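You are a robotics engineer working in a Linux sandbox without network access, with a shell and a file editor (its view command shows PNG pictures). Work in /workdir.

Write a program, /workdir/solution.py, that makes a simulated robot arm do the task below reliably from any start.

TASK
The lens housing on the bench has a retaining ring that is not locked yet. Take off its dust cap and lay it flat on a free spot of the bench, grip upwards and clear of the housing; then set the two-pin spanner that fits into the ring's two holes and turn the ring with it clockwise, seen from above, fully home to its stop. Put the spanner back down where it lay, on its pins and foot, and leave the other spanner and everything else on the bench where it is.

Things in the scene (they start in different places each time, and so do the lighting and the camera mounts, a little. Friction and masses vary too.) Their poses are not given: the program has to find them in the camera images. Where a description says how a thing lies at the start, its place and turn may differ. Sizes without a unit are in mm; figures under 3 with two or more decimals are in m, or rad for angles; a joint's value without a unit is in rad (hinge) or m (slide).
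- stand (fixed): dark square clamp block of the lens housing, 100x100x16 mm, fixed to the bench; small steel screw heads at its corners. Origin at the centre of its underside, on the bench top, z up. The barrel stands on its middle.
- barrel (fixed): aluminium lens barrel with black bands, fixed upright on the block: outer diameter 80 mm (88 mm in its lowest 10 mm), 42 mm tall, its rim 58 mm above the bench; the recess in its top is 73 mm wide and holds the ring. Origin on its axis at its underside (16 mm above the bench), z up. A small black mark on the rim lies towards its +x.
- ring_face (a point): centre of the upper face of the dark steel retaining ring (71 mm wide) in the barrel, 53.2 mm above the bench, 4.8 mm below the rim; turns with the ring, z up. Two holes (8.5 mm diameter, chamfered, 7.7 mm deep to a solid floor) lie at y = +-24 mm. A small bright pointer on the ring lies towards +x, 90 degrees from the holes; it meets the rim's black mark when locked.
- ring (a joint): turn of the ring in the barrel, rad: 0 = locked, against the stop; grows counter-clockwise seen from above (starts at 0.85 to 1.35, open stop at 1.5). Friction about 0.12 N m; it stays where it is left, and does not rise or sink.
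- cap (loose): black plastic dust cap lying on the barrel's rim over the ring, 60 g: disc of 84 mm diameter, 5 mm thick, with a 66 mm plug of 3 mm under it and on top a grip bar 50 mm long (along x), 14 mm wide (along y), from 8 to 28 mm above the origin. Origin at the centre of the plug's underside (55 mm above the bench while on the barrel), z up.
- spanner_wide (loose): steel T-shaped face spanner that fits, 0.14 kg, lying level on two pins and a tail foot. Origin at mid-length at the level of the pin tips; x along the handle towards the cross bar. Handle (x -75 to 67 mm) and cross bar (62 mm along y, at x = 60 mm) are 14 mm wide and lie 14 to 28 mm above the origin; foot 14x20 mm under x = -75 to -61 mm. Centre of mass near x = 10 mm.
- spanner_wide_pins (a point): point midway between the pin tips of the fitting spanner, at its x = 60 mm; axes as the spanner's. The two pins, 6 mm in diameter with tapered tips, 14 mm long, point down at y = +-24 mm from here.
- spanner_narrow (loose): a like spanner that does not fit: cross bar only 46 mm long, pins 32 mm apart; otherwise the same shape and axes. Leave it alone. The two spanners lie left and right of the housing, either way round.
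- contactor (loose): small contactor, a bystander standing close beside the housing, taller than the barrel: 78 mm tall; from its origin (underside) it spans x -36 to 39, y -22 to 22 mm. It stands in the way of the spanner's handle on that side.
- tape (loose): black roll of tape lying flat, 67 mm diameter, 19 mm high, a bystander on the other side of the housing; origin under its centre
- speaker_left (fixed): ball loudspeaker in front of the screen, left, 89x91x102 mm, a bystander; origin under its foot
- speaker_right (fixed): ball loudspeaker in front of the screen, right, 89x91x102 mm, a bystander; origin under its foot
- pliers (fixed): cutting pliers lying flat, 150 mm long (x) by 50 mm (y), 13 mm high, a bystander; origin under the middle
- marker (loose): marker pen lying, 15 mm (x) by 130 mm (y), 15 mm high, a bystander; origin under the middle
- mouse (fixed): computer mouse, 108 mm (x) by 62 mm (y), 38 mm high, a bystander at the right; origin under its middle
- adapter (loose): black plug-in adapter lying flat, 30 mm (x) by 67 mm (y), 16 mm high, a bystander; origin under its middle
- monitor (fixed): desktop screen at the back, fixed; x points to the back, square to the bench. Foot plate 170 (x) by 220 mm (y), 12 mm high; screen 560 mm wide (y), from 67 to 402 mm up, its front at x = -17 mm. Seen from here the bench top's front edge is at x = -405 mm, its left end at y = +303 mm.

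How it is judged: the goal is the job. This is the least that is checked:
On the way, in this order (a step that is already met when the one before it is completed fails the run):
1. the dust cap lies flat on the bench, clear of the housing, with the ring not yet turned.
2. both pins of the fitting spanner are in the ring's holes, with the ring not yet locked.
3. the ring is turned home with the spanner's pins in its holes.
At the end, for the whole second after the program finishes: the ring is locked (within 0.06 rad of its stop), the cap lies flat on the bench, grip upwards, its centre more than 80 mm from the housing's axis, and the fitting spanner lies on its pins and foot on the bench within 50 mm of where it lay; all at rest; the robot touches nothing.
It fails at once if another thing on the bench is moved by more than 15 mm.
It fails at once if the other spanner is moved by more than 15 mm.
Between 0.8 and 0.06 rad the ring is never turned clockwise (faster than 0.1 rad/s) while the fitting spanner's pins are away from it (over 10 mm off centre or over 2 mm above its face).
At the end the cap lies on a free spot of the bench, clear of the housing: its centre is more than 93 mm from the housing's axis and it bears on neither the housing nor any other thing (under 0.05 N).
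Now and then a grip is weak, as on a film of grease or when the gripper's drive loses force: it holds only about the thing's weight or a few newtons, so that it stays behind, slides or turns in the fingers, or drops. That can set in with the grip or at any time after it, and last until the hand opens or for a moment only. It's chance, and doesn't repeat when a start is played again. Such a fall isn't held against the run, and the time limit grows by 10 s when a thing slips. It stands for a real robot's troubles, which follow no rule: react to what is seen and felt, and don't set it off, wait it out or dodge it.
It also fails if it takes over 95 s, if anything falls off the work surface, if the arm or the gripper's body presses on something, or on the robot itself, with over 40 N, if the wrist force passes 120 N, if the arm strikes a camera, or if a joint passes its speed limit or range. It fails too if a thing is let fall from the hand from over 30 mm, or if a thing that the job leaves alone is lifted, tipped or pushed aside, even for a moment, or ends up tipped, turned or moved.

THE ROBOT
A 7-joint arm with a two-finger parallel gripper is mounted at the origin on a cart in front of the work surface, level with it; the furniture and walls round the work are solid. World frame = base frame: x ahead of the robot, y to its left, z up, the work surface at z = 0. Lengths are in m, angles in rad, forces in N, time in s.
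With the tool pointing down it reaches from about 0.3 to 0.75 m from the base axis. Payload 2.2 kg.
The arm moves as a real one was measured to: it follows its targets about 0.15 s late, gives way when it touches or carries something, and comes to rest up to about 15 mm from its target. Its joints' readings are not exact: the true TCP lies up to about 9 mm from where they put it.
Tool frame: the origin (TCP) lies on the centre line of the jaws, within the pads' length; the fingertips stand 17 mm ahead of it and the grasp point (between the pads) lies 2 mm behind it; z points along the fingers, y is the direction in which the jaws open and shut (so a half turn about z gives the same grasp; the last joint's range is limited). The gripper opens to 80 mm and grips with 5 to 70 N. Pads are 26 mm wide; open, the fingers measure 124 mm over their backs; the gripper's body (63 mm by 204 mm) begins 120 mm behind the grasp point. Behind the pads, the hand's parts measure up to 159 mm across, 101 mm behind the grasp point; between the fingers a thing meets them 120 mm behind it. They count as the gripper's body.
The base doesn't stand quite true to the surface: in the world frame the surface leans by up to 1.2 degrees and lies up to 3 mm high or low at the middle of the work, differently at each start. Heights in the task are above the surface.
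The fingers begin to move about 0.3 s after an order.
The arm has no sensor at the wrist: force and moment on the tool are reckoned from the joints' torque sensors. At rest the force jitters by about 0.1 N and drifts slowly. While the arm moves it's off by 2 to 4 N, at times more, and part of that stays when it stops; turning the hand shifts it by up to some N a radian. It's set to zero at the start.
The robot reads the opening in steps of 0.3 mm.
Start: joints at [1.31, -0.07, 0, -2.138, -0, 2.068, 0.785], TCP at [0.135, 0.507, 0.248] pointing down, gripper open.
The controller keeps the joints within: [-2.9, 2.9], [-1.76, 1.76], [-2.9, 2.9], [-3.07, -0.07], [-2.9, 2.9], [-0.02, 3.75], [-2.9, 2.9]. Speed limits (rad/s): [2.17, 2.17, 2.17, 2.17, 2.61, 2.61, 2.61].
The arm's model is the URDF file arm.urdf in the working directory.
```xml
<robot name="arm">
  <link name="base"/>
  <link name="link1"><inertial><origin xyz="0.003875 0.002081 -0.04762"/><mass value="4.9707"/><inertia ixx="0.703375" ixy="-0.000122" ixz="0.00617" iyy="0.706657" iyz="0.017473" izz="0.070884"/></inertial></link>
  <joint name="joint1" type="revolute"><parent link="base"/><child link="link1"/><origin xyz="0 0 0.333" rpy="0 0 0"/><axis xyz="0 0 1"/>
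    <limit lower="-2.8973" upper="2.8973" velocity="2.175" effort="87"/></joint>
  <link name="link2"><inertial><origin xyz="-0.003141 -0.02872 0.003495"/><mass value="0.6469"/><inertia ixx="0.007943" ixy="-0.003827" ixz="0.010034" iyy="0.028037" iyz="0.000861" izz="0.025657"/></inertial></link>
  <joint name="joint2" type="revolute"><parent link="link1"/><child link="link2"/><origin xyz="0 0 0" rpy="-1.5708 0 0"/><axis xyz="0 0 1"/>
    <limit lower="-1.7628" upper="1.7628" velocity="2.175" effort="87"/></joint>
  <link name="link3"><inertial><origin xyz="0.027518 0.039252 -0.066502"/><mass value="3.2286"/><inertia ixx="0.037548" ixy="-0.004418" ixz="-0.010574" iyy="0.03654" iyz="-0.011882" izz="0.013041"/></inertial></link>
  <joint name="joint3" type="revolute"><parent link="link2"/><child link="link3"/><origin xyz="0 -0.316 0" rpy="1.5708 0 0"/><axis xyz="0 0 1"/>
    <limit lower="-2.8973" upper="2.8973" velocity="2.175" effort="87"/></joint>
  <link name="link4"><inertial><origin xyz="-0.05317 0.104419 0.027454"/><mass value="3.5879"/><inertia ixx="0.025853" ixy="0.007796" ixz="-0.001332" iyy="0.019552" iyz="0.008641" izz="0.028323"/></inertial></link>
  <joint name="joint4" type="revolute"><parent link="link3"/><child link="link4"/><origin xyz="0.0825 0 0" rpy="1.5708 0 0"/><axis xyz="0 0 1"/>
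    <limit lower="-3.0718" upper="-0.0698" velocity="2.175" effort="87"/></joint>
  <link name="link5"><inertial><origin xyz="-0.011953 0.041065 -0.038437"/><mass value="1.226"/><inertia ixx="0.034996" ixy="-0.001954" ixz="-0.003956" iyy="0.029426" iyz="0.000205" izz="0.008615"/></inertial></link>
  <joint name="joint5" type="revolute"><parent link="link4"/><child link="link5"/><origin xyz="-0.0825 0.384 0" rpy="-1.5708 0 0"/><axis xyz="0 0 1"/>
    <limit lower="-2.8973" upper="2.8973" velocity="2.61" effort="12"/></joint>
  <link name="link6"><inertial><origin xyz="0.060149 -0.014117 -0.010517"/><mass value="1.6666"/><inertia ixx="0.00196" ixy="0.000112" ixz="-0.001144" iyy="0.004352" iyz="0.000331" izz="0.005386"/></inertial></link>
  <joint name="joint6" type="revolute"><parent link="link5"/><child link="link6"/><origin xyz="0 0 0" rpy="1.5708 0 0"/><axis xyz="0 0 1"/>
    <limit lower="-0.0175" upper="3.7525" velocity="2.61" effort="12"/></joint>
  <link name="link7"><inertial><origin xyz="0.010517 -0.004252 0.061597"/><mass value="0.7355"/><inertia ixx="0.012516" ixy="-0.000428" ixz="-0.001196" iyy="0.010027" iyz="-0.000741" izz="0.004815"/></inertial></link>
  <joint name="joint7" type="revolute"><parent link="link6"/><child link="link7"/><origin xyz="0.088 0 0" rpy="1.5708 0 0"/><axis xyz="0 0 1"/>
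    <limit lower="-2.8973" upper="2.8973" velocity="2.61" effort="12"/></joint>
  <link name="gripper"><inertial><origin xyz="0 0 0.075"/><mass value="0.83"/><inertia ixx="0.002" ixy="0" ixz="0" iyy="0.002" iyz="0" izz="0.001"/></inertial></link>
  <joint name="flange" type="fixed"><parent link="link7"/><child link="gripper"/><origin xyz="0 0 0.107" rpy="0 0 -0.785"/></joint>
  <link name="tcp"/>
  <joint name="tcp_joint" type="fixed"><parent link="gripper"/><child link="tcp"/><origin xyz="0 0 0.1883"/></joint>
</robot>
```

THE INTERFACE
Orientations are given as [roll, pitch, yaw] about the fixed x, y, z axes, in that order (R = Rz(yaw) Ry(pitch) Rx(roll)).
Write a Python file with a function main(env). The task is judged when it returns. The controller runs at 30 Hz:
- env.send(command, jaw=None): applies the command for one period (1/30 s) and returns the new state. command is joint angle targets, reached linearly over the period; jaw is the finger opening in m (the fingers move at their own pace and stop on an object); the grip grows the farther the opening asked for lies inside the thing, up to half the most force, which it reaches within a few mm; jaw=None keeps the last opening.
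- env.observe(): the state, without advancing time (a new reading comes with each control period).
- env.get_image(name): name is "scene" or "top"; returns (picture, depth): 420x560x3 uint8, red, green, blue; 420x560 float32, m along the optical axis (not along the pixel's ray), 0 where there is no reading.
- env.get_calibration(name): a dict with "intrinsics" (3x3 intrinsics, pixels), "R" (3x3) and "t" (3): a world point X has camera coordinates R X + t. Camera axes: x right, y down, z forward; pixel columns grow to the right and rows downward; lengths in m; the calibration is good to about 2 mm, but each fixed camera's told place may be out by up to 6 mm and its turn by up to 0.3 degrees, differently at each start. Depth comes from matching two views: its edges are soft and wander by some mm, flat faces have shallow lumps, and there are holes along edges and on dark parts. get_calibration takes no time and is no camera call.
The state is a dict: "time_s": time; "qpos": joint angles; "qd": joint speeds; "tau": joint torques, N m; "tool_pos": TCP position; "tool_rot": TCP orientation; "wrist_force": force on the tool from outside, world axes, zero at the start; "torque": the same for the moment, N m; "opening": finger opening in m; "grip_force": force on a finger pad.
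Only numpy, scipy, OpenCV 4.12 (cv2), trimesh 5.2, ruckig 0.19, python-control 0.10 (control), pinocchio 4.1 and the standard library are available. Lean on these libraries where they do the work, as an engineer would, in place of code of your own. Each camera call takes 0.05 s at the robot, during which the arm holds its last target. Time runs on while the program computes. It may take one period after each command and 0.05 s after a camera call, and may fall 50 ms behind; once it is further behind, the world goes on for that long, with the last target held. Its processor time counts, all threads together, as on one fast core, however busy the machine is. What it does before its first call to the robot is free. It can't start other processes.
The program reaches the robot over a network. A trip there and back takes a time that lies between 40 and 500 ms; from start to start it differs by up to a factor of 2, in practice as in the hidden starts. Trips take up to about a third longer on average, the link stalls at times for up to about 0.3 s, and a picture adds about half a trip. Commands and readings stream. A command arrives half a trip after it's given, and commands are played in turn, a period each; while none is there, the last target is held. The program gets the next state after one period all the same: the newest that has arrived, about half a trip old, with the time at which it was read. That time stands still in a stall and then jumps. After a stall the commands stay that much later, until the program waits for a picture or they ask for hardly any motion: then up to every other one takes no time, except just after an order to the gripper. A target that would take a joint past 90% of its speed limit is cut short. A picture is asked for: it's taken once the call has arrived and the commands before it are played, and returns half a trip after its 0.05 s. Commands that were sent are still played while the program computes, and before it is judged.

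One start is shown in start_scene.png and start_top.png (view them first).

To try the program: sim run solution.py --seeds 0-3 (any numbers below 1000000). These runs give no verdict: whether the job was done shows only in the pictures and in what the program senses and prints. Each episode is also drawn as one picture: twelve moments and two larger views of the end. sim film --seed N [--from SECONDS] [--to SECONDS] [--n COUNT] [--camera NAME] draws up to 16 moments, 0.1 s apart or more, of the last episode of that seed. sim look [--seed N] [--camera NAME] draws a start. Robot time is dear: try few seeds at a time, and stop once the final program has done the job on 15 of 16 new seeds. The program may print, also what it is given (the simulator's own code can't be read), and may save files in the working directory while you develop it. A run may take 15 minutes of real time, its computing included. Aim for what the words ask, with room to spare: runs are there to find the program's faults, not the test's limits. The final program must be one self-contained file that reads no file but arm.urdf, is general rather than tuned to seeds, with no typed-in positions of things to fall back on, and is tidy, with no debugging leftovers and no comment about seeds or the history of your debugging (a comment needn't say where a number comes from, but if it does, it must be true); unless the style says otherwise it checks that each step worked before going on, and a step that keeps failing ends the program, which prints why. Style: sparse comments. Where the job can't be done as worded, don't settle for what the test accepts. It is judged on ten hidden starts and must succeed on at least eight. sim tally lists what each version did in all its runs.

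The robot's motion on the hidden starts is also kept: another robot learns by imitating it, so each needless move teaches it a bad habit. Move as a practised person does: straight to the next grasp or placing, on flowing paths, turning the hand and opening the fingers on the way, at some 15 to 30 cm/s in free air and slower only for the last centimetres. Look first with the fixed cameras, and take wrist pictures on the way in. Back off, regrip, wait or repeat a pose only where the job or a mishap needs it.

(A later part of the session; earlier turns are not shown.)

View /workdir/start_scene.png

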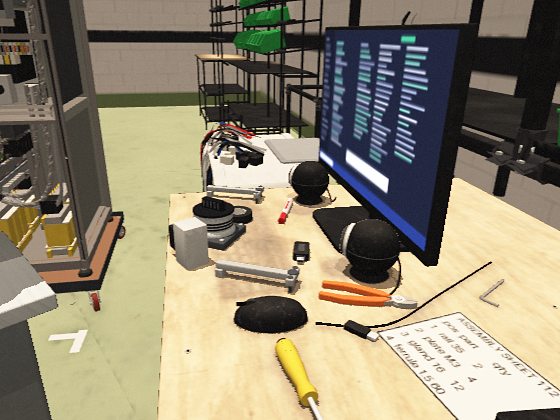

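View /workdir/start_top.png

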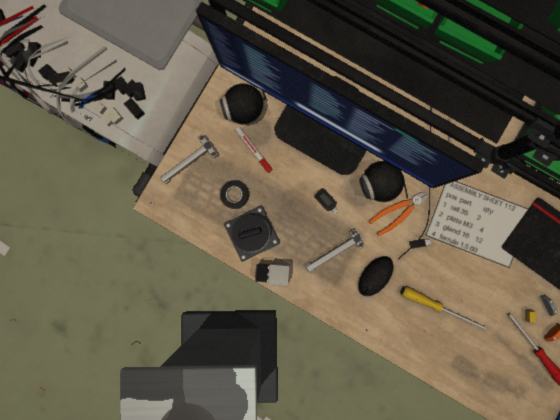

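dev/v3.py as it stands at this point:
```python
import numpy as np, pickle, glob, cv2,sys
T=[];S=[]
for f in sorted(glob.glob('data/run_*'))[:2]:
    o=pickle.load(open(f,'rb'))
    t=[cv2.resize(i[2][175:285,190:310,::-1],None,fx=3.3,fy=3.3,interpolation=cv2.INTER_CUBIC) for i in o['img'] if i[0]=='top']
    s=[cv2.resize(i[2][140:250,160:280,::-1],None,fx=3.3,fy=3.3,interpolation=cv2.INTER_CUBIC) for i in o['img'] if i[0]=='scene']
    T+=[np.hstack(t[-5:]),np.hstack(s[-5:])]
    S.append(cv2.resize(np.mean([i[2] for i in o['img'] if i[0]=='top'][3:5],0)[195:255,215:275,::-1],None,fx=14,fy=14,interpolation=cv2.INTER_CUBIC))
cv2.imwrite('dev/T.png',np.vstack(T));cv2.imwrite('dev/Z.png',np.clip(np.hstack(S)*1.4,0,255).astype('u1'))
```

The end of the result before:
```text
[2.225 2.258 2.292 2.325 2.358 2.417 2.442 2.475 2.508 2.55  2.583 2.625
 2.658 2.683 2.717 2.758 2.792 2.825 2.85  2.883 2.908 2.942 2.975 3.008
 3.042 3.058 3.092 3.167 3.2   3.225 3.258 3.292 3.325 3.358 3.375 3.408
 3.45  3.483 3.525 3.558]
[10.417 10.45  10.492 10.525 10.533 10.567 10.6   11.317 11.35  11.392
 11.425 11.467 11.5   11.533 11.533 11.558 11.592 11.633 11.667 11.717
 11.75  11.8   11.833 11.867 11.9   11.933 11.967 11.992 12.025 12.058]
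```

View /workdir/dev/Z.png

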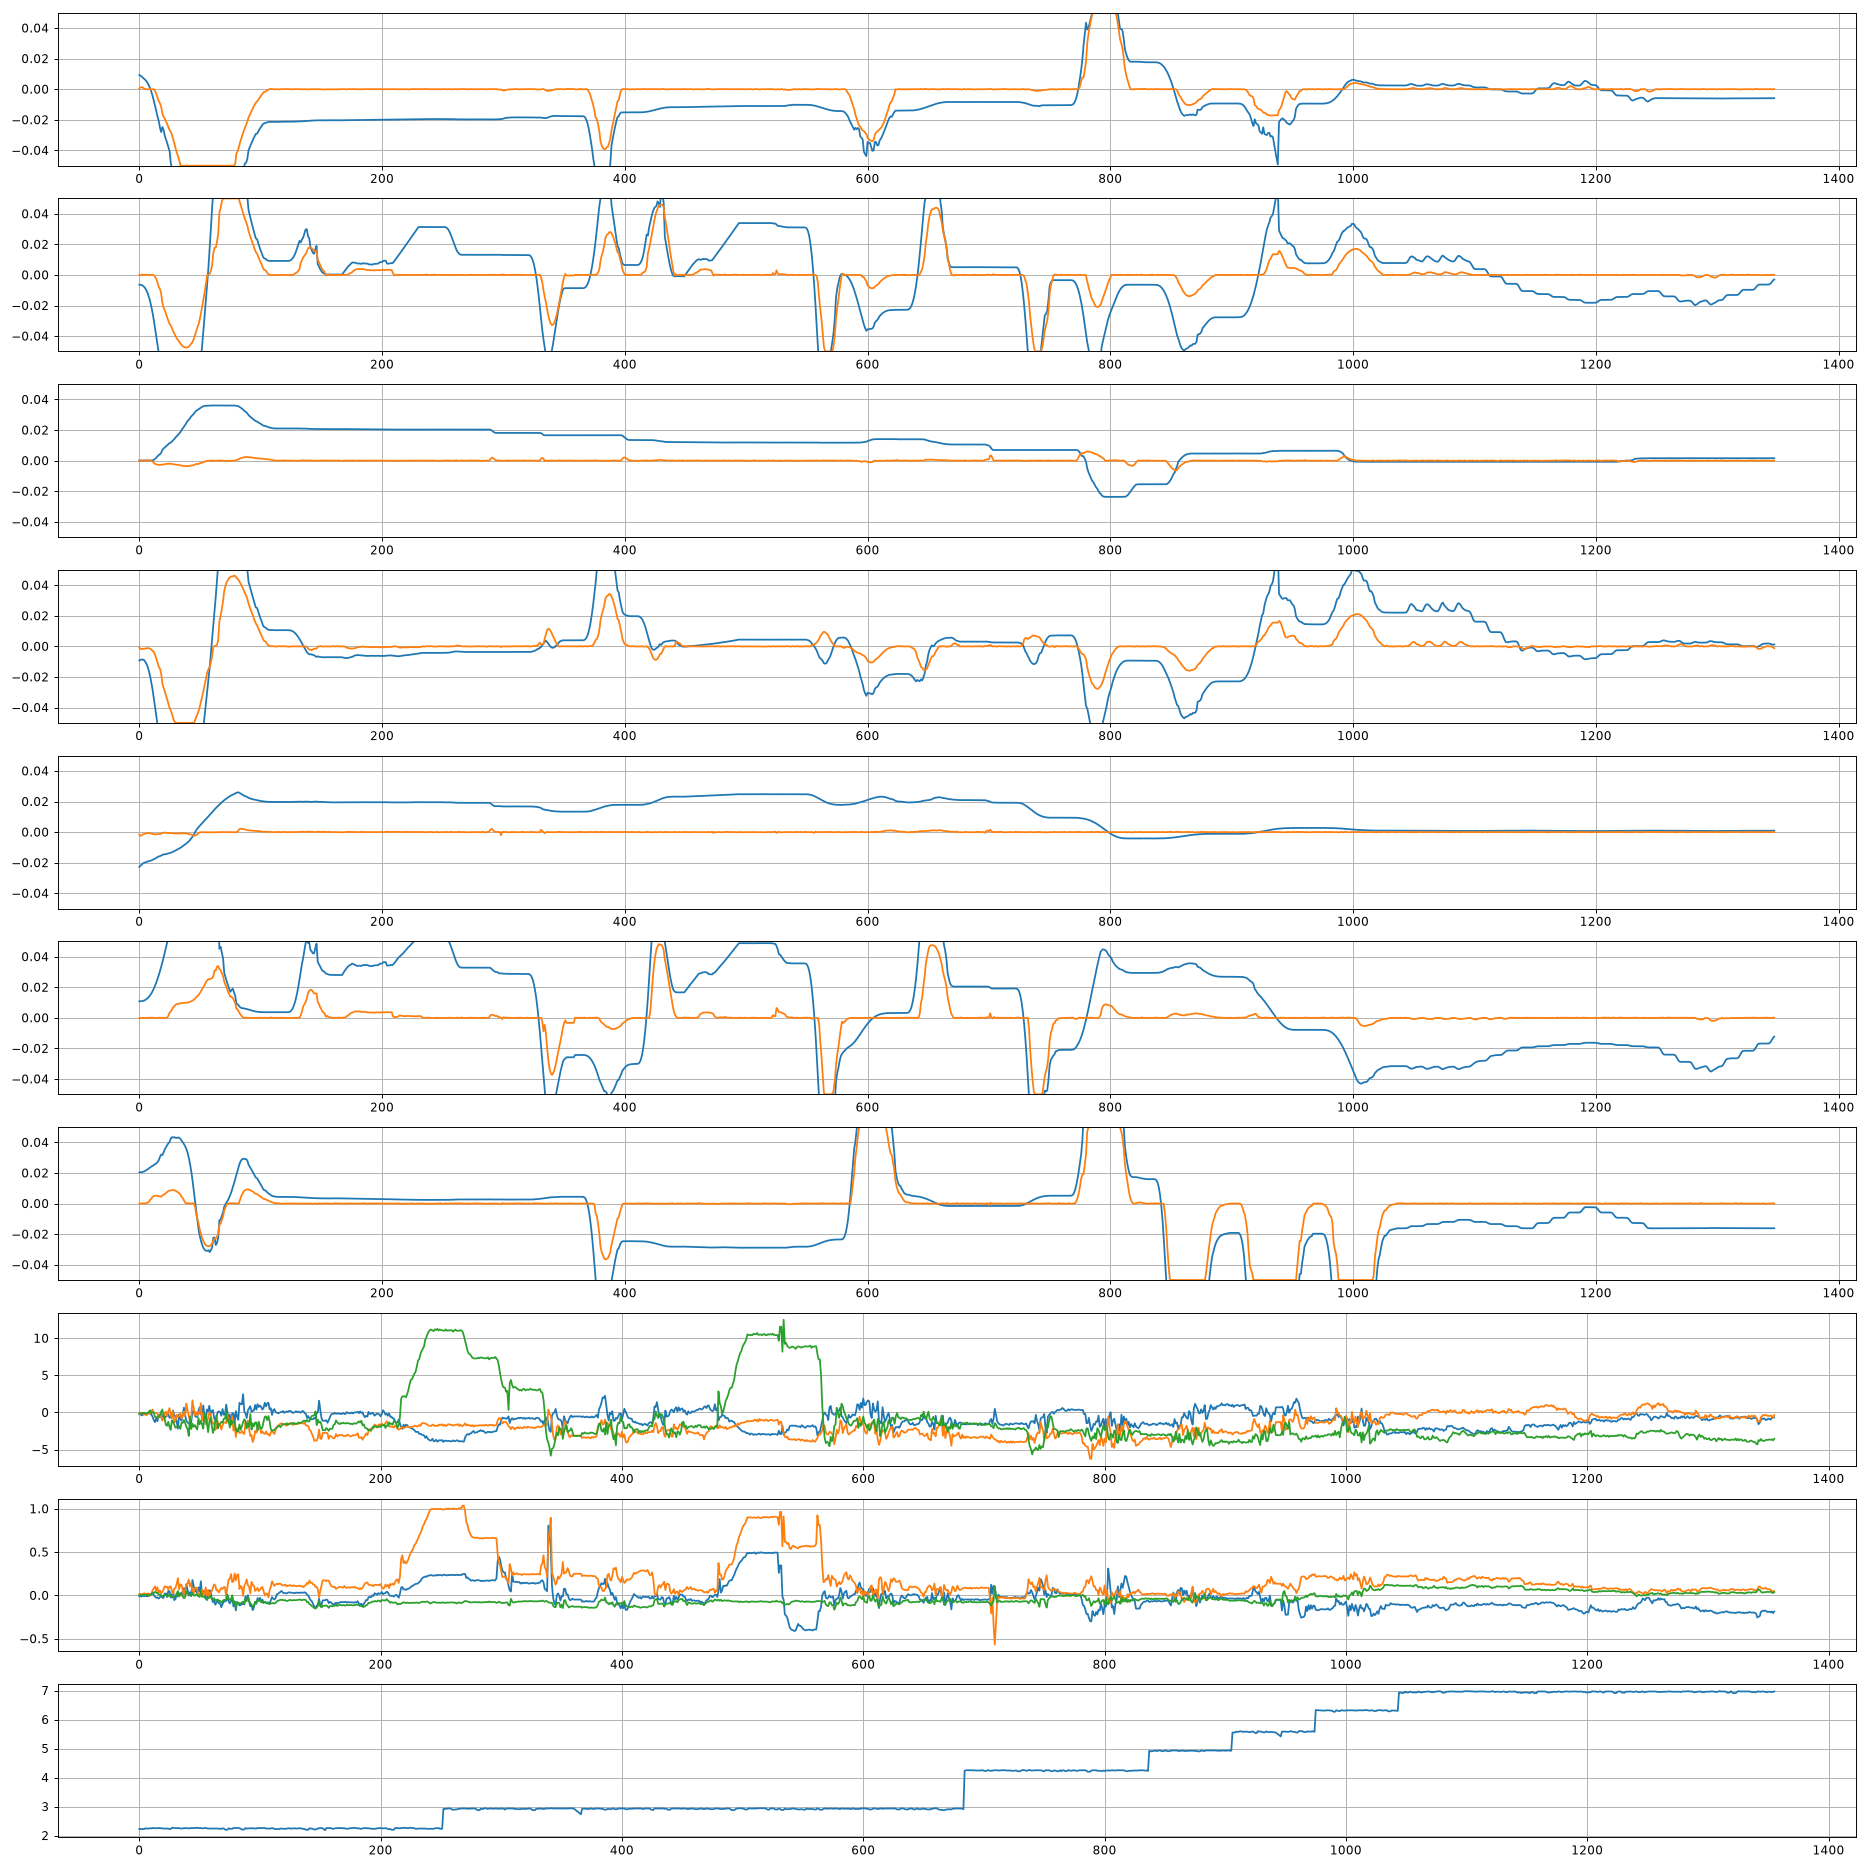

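```bash
cd /workdir; cat > dev/id2.py <<'E'
import numpy as np, pickle, glob, matplotlib; matplotlib.use('Agg'); import matplotlib.pyplot as P, pinocchio as pin
from scipy.optimize import least_squares
np.set_printoptions(precision=3,suppress=True,linewidth=150)
m=pin.buildModelFromUrdf('arm.urdf'); d=m.createData(); G=m.getFrameId('gripper'); T=m.getFrameId('tcp')
fig,a=P.subplots(7,2,figsize=(22,20))
for k,f in enumerate(sorted(glob.glob('data/run_*'))[:2]):
    L=pickle.load(open(f,'rb'))['log']
    c=np.array([l[0] for l in L]); q=np.array([l[2]['qpos'] for l in L]); qd=np.array([l[2]['qd'] for l in L]);tau=np.array([l[2]['tau'] for l in L])
    J=np.array([pin.computeFrameJacobian(m,d,x,G,pin.LOCAL_WORLD_ALIGNED).copy() for x in q])
    g=np.array([pin.computeGeneralizedGravity(m,d,x).copy() for x in q]); ext=tau-g
    for lag in (4,5,6,7,8):
        e=np.roll(c,lag,0)-q
        def spring(p,off=0):
            Jo=J.copy(); Jo[:,2]+=0; Jo[:,0]+=-p[4]*J[:,4]; Jo[:,1]+=p[4]*J[:,3]
            K=np.einsum('nij,i,nik->njk',Jo,np.r_[[p[0]]*3,[p[1]]*3],Jo)+np.diag(np.array([40,30,50,25,35,25,10.]))
            return np.einsum('njk,nk->nj',K,e+0),K
        mv=(abs(qd)>.01)&(abs(qd).max(1,keepdims=True)<.25); mv[:10]=False
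        mv[200:340]=False; mv[460:570]=False
        def res(p):
            s,K=spring(p)
            return ((s-p[2]*np.einsum('njk,nk->nj',K,qd)-p[5:12]*np.sign(qd)-p[12:19])/np.sqrt(np.einsum('njj->nj',K)))[mv]
        r=least_squares(res,np.r_[750,15,.1,0,0,np.ones(7)*.5,np.zeros(7)],loss='soft_l1',f_scale=.01,x_scale='jac')
        print(lag,r.cost,r.x)
        if lag==6:
            s,K=spring(r.x); s=s-r.x[2]*np.einsum('njk,nk->nj',K,qd)
            for j in range(7): a[j,k].plot(s[:,j]);a[j,k].plot(np.clip(qd[:,j]*20,-.5,.5));a[j,k].plot(ext[:,j],lw=.5);a[j,k].set_ylim(-2.5,2.5);a[j,k].grid()
P.tight_layout();P.savefig('dev/Z.png',dpi=85)
E
python dev/id2.py
```

View /workdir/dev/Z.png

```text
4 0.40661819366084384 [39.302 -5.113  0.126  0.098  0.625  0.418  0.341  0.8    0.336  0.869  0.976  0.064 -0.252 -0.171  0.252  0.079 -0.239  0.161 -0.052]
5 0.3403052817705917 [54.629 -3.228  0.12  -0.     0.464  0.446  0.377  0.795  0.355  0.823  0.936  0.103 -0.249 -0.222  0.23   0.107 -0.161  0.145 -0.044]
6 0.2755797492114318 [76.805  0.015  0.112 -0.811  0.316  0.49   0.429  0.793  0.368  0.789  0.906  0.167 -0.254 -0.283  0.197  0.146 -0.063  0.129 -0.035]
7 0.21422893246613195 [111.957   2.457   0.104   0.007   0.206   0.496   0.503   0.804   0.378   0.772   0.877   0.215  -0.234  -0.373   0.187   0.209   0.004   0.119
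  -0.033]
8 0.16129158947920672 [162.194   4.582   0.09   -1.214   0.134   0.503   0.607   0.817   0.39    0.776   0.864   0.257  -0.202  -0.493   0.184   0.295   0.05    0.117
  -0.039]
4 0.48452532940485366 [33.183 -2.838  0.187  0.464  0.656  0.433  0.73   0.309  0.19   0.004  0.968  0.113 -0.429 -0.602  0.62   0.138  0.082  0.026 -0.011]
5 0.4092540811981949 [39.552 -2.528  0.171 -0.162  0.542  0.419  0.709  0.275  0.245  0.014  0.923  0.121 -0.399 -0.574  0.572  0.15   0.084  0.012 -0.014]
6 0.3411425009051034 [54.487 -1.091  0.152 -0.555  0.387  0.366  0.706  0.252  0.305  0.029  0.883  0.149 -0.32  -0.565  0.527  0.167  0.092  0.001 -0.016]
7 0.27909666453223503 [72.106  0.83   0.131  0.     0.259  0.299  0.718  0.262  0.369  0.045  0.851  0.184 -0.218 -0.571  0.52   0.178  0.101 -0.009 -0.019]
8 0.2274170528204766 [101.23    2.206   0.101  -0.14    0.169   0.277   0.757   0.288   0.417   0.065   0.84    0.211  -0.143  -0.608   0.513   0.211   0.108  -0.01
  -0.017]
/workdir/dev/id2.py:21: RuntimeWarning: invalid value encountered in sqrt
  return ((s-p[2]*np.einsum('njk,nk->nj',K,qd)-p[5:12]*np.sign(qd)-p[12:19])/np.sqrt(np.einsum('njj->nj',K)))[mv]
```

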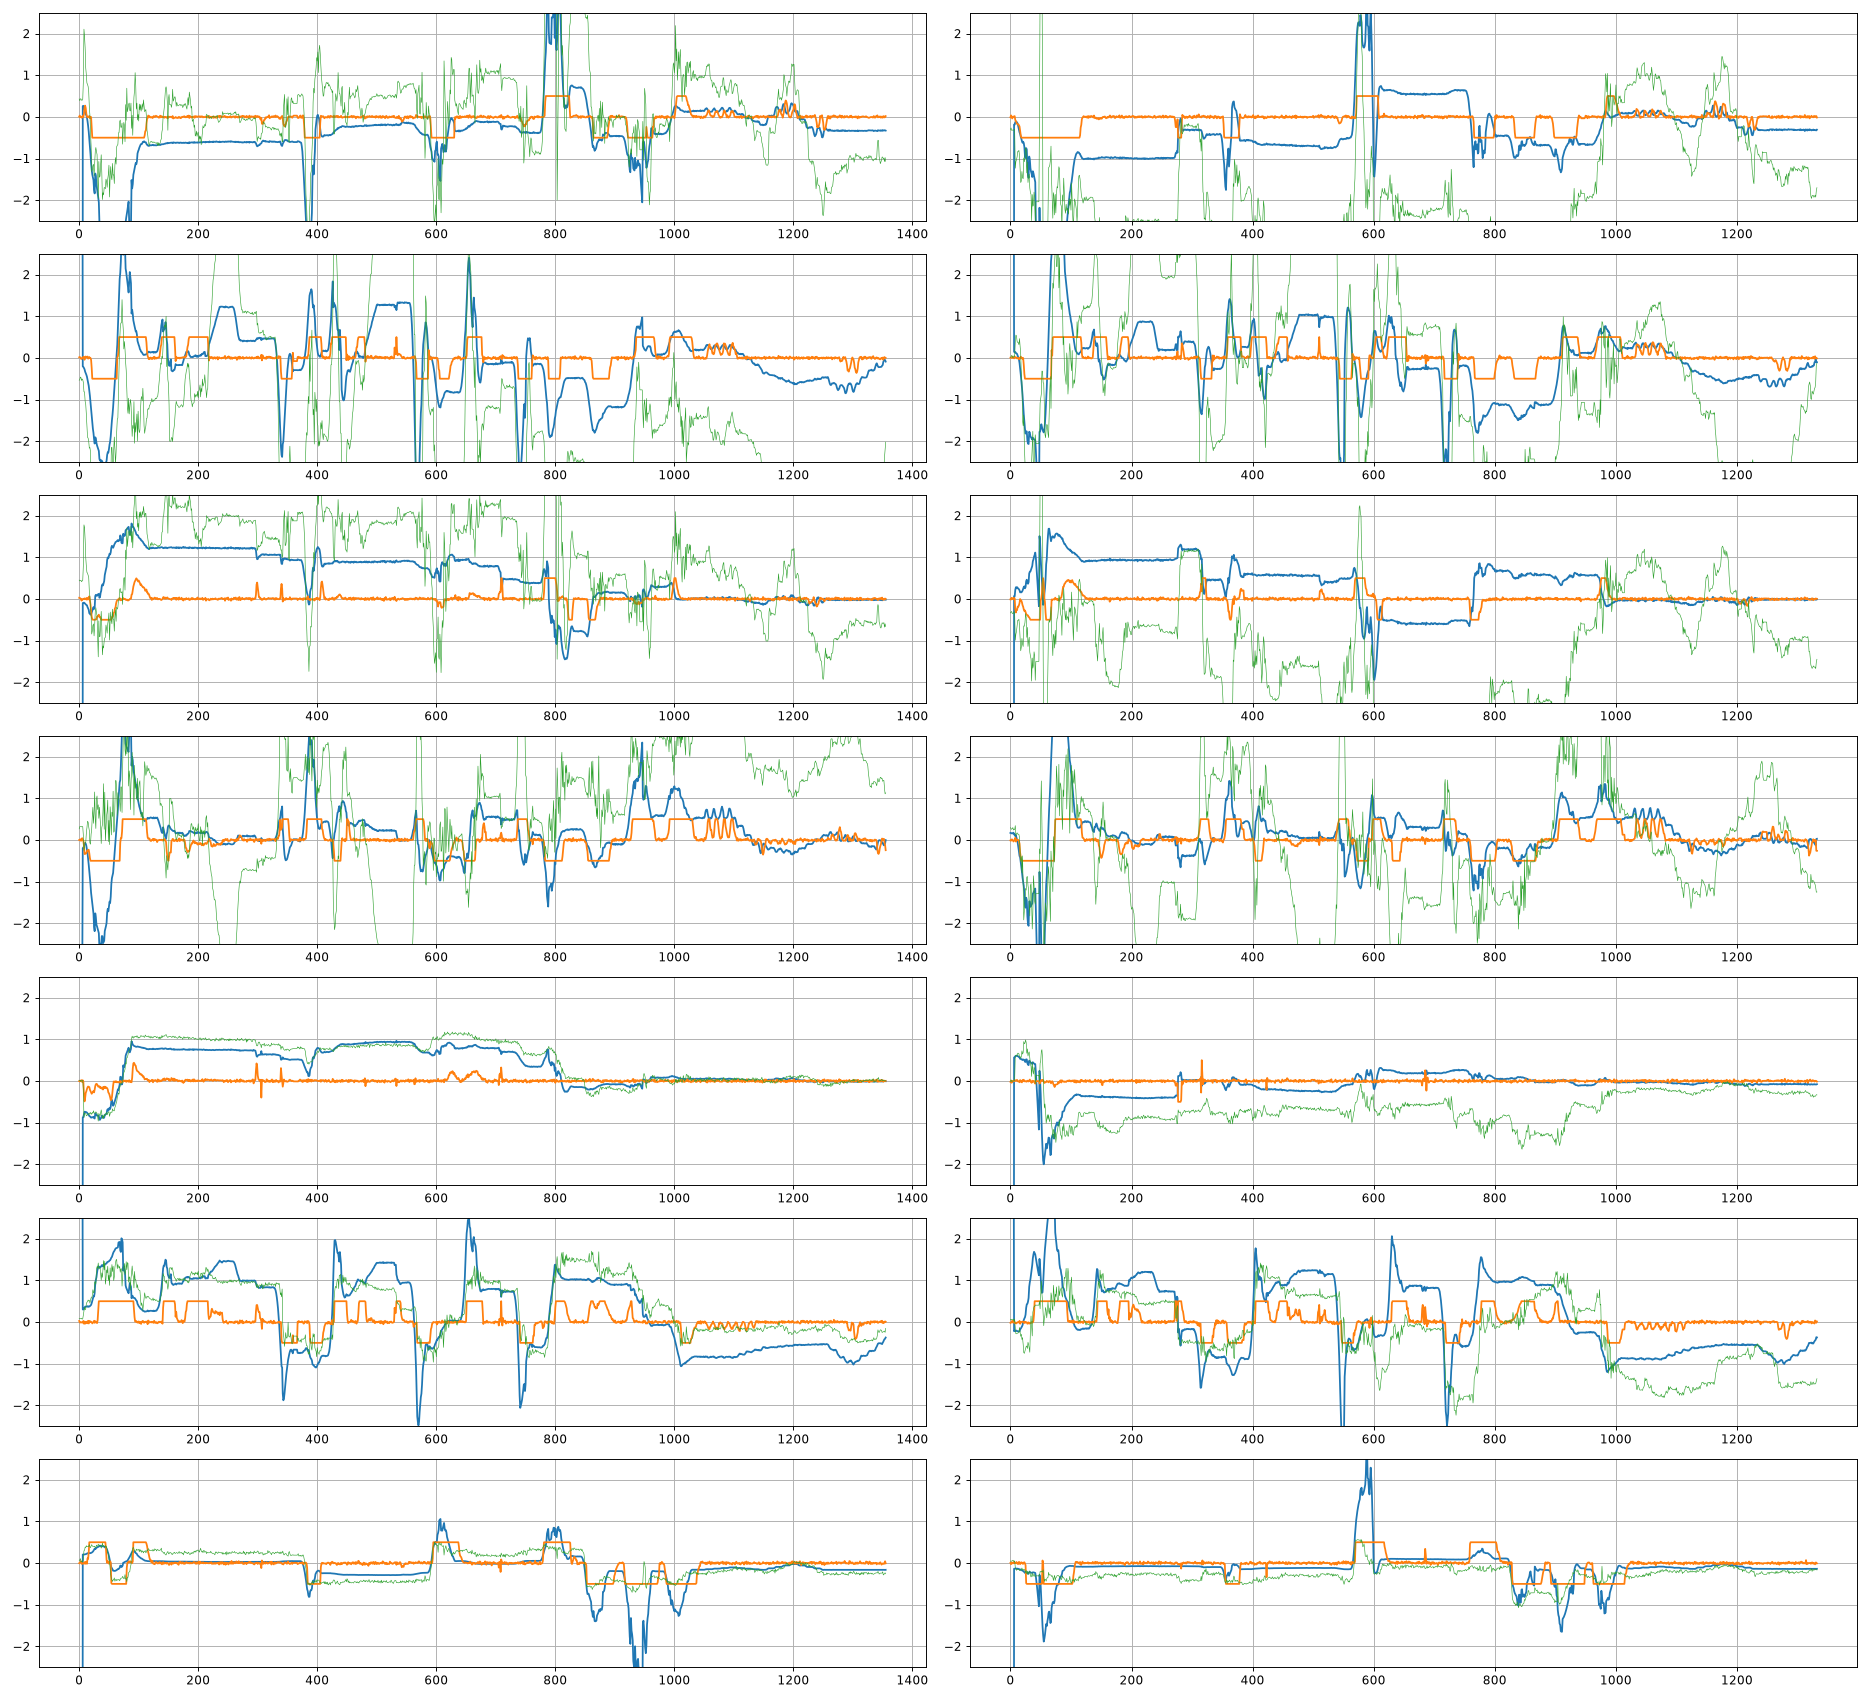

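```bash
cd /workdir; cat > dev/id3.py <<'E'
import numpy as np, pickle, glob, matplotlib; matplotlib.use('Agg'); import matplotlib.pyplot as P, pinocchio as pin
from scipy.optimize import least_squares
np.set_printoptions(precision=3,suppress=True,linewidth=170)
m=pin.buildModelFromUrdf('arm.urdf'); d=m.createData(); G=m.getFrameId('gripper'); T=m.getFrameId('tcp')
fig,a=P.subplots(7,2,figsize=(22,20))
for k,f in enumerate(sorted(glob.glob('data/run_*'))[:2]):
    L=pickle.load(open(f,'rb'))['log']
    c=np.array([l[0] for l in L]); q=np.array([l[2]['qpos'] for l in L]); qd=np.array([l[2]['qd'] for l in L]);tau=np.array([l[2]['tau'] for l in L])
    W=np.array([np.r_[l[2]['wrist_force'],l[2]['torque']] for l in L])
    J=np.array([pin.computeFrameJacobian(m,d,x,G,pin.LOCAL_WORLD_ALIGNED).copy() for x in q])
    g=np.array([pin.computeGeneralizedGravity(m,d,x).copy() for x in q]); ext=tau-g
    e=np.roll(c,8,0)-q
    def spring(p):
        Jo=J.copy(); Jo[:,0]+=-p[2]*J[:,4]; Jo[:,1]+=p[2]*J[:,3]
        K=np.einsum('nij,i,nik->njk',Jo,np.r_[[p[0]]*3,[p[1]]*3],Jo)+np.diag(p[3:10])
        return np.einsum('njk,nk->nj',K,e),K
    rest=(abs(qd).max(1)<.01)&(abs(np.roll(c,4,0)-np.roll(c,11,0)).max(1)<.003); rest[:12]=False
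    r=least_squares(lambda p:((spring(p)[0]+p[10:17]-ext)/[1,1,1,1,.3,.3,.2])[rest].ravel(),np.r_[750,15,0,40,30,50,25,35,25,10,np.zeros(7)],loss='soft_l1',f_scale=.3,x_scale='jac')
    print(r.x,r.fun.std())
    s,K=spring(np.r_[750,15,0,40,30,50,25,35,25,10])
    s2,K=spring(np.r_[400,15,0,40,30,50,25,35,25,10])
    for j in range(7): a[j,k].plot(np.where(abs(qd).max(1)<.06,s2[:,j],np.nan));a[j,k].plot(np.clip(qd[:,j]*20,-.5,.5));a[j,k].plot(ext[:,j],lw=.5);a[j,k].plot(np.where(abs(qd).max(1)<.06,s[:,j],np.nan));a[j,k].set_ylim(np.array([-1,1])*(5 if j<4 else 2));a[j,k].grid()
P.tight_layout();P.savefig('dev/Z.png',dpi=85)
E
python dev/id3.py
```

View /workdir/dev/Z.png

```text
[807.936   8.075  -0.013   8.287  25.806  85.405  16.85   36.228  26.431  15.078   0.326  -1.151   0.401   0.461   0.065   0.157   0.071] 0.45472129148703455
[526.653   1.46   -0.039  29.437  71.773  67.885  45.971  19.33   34.588   5.772  -1.519   0.543  -1.762  -0.711  -0.59   -0.421  -0.178] 1.0193870676916887
```

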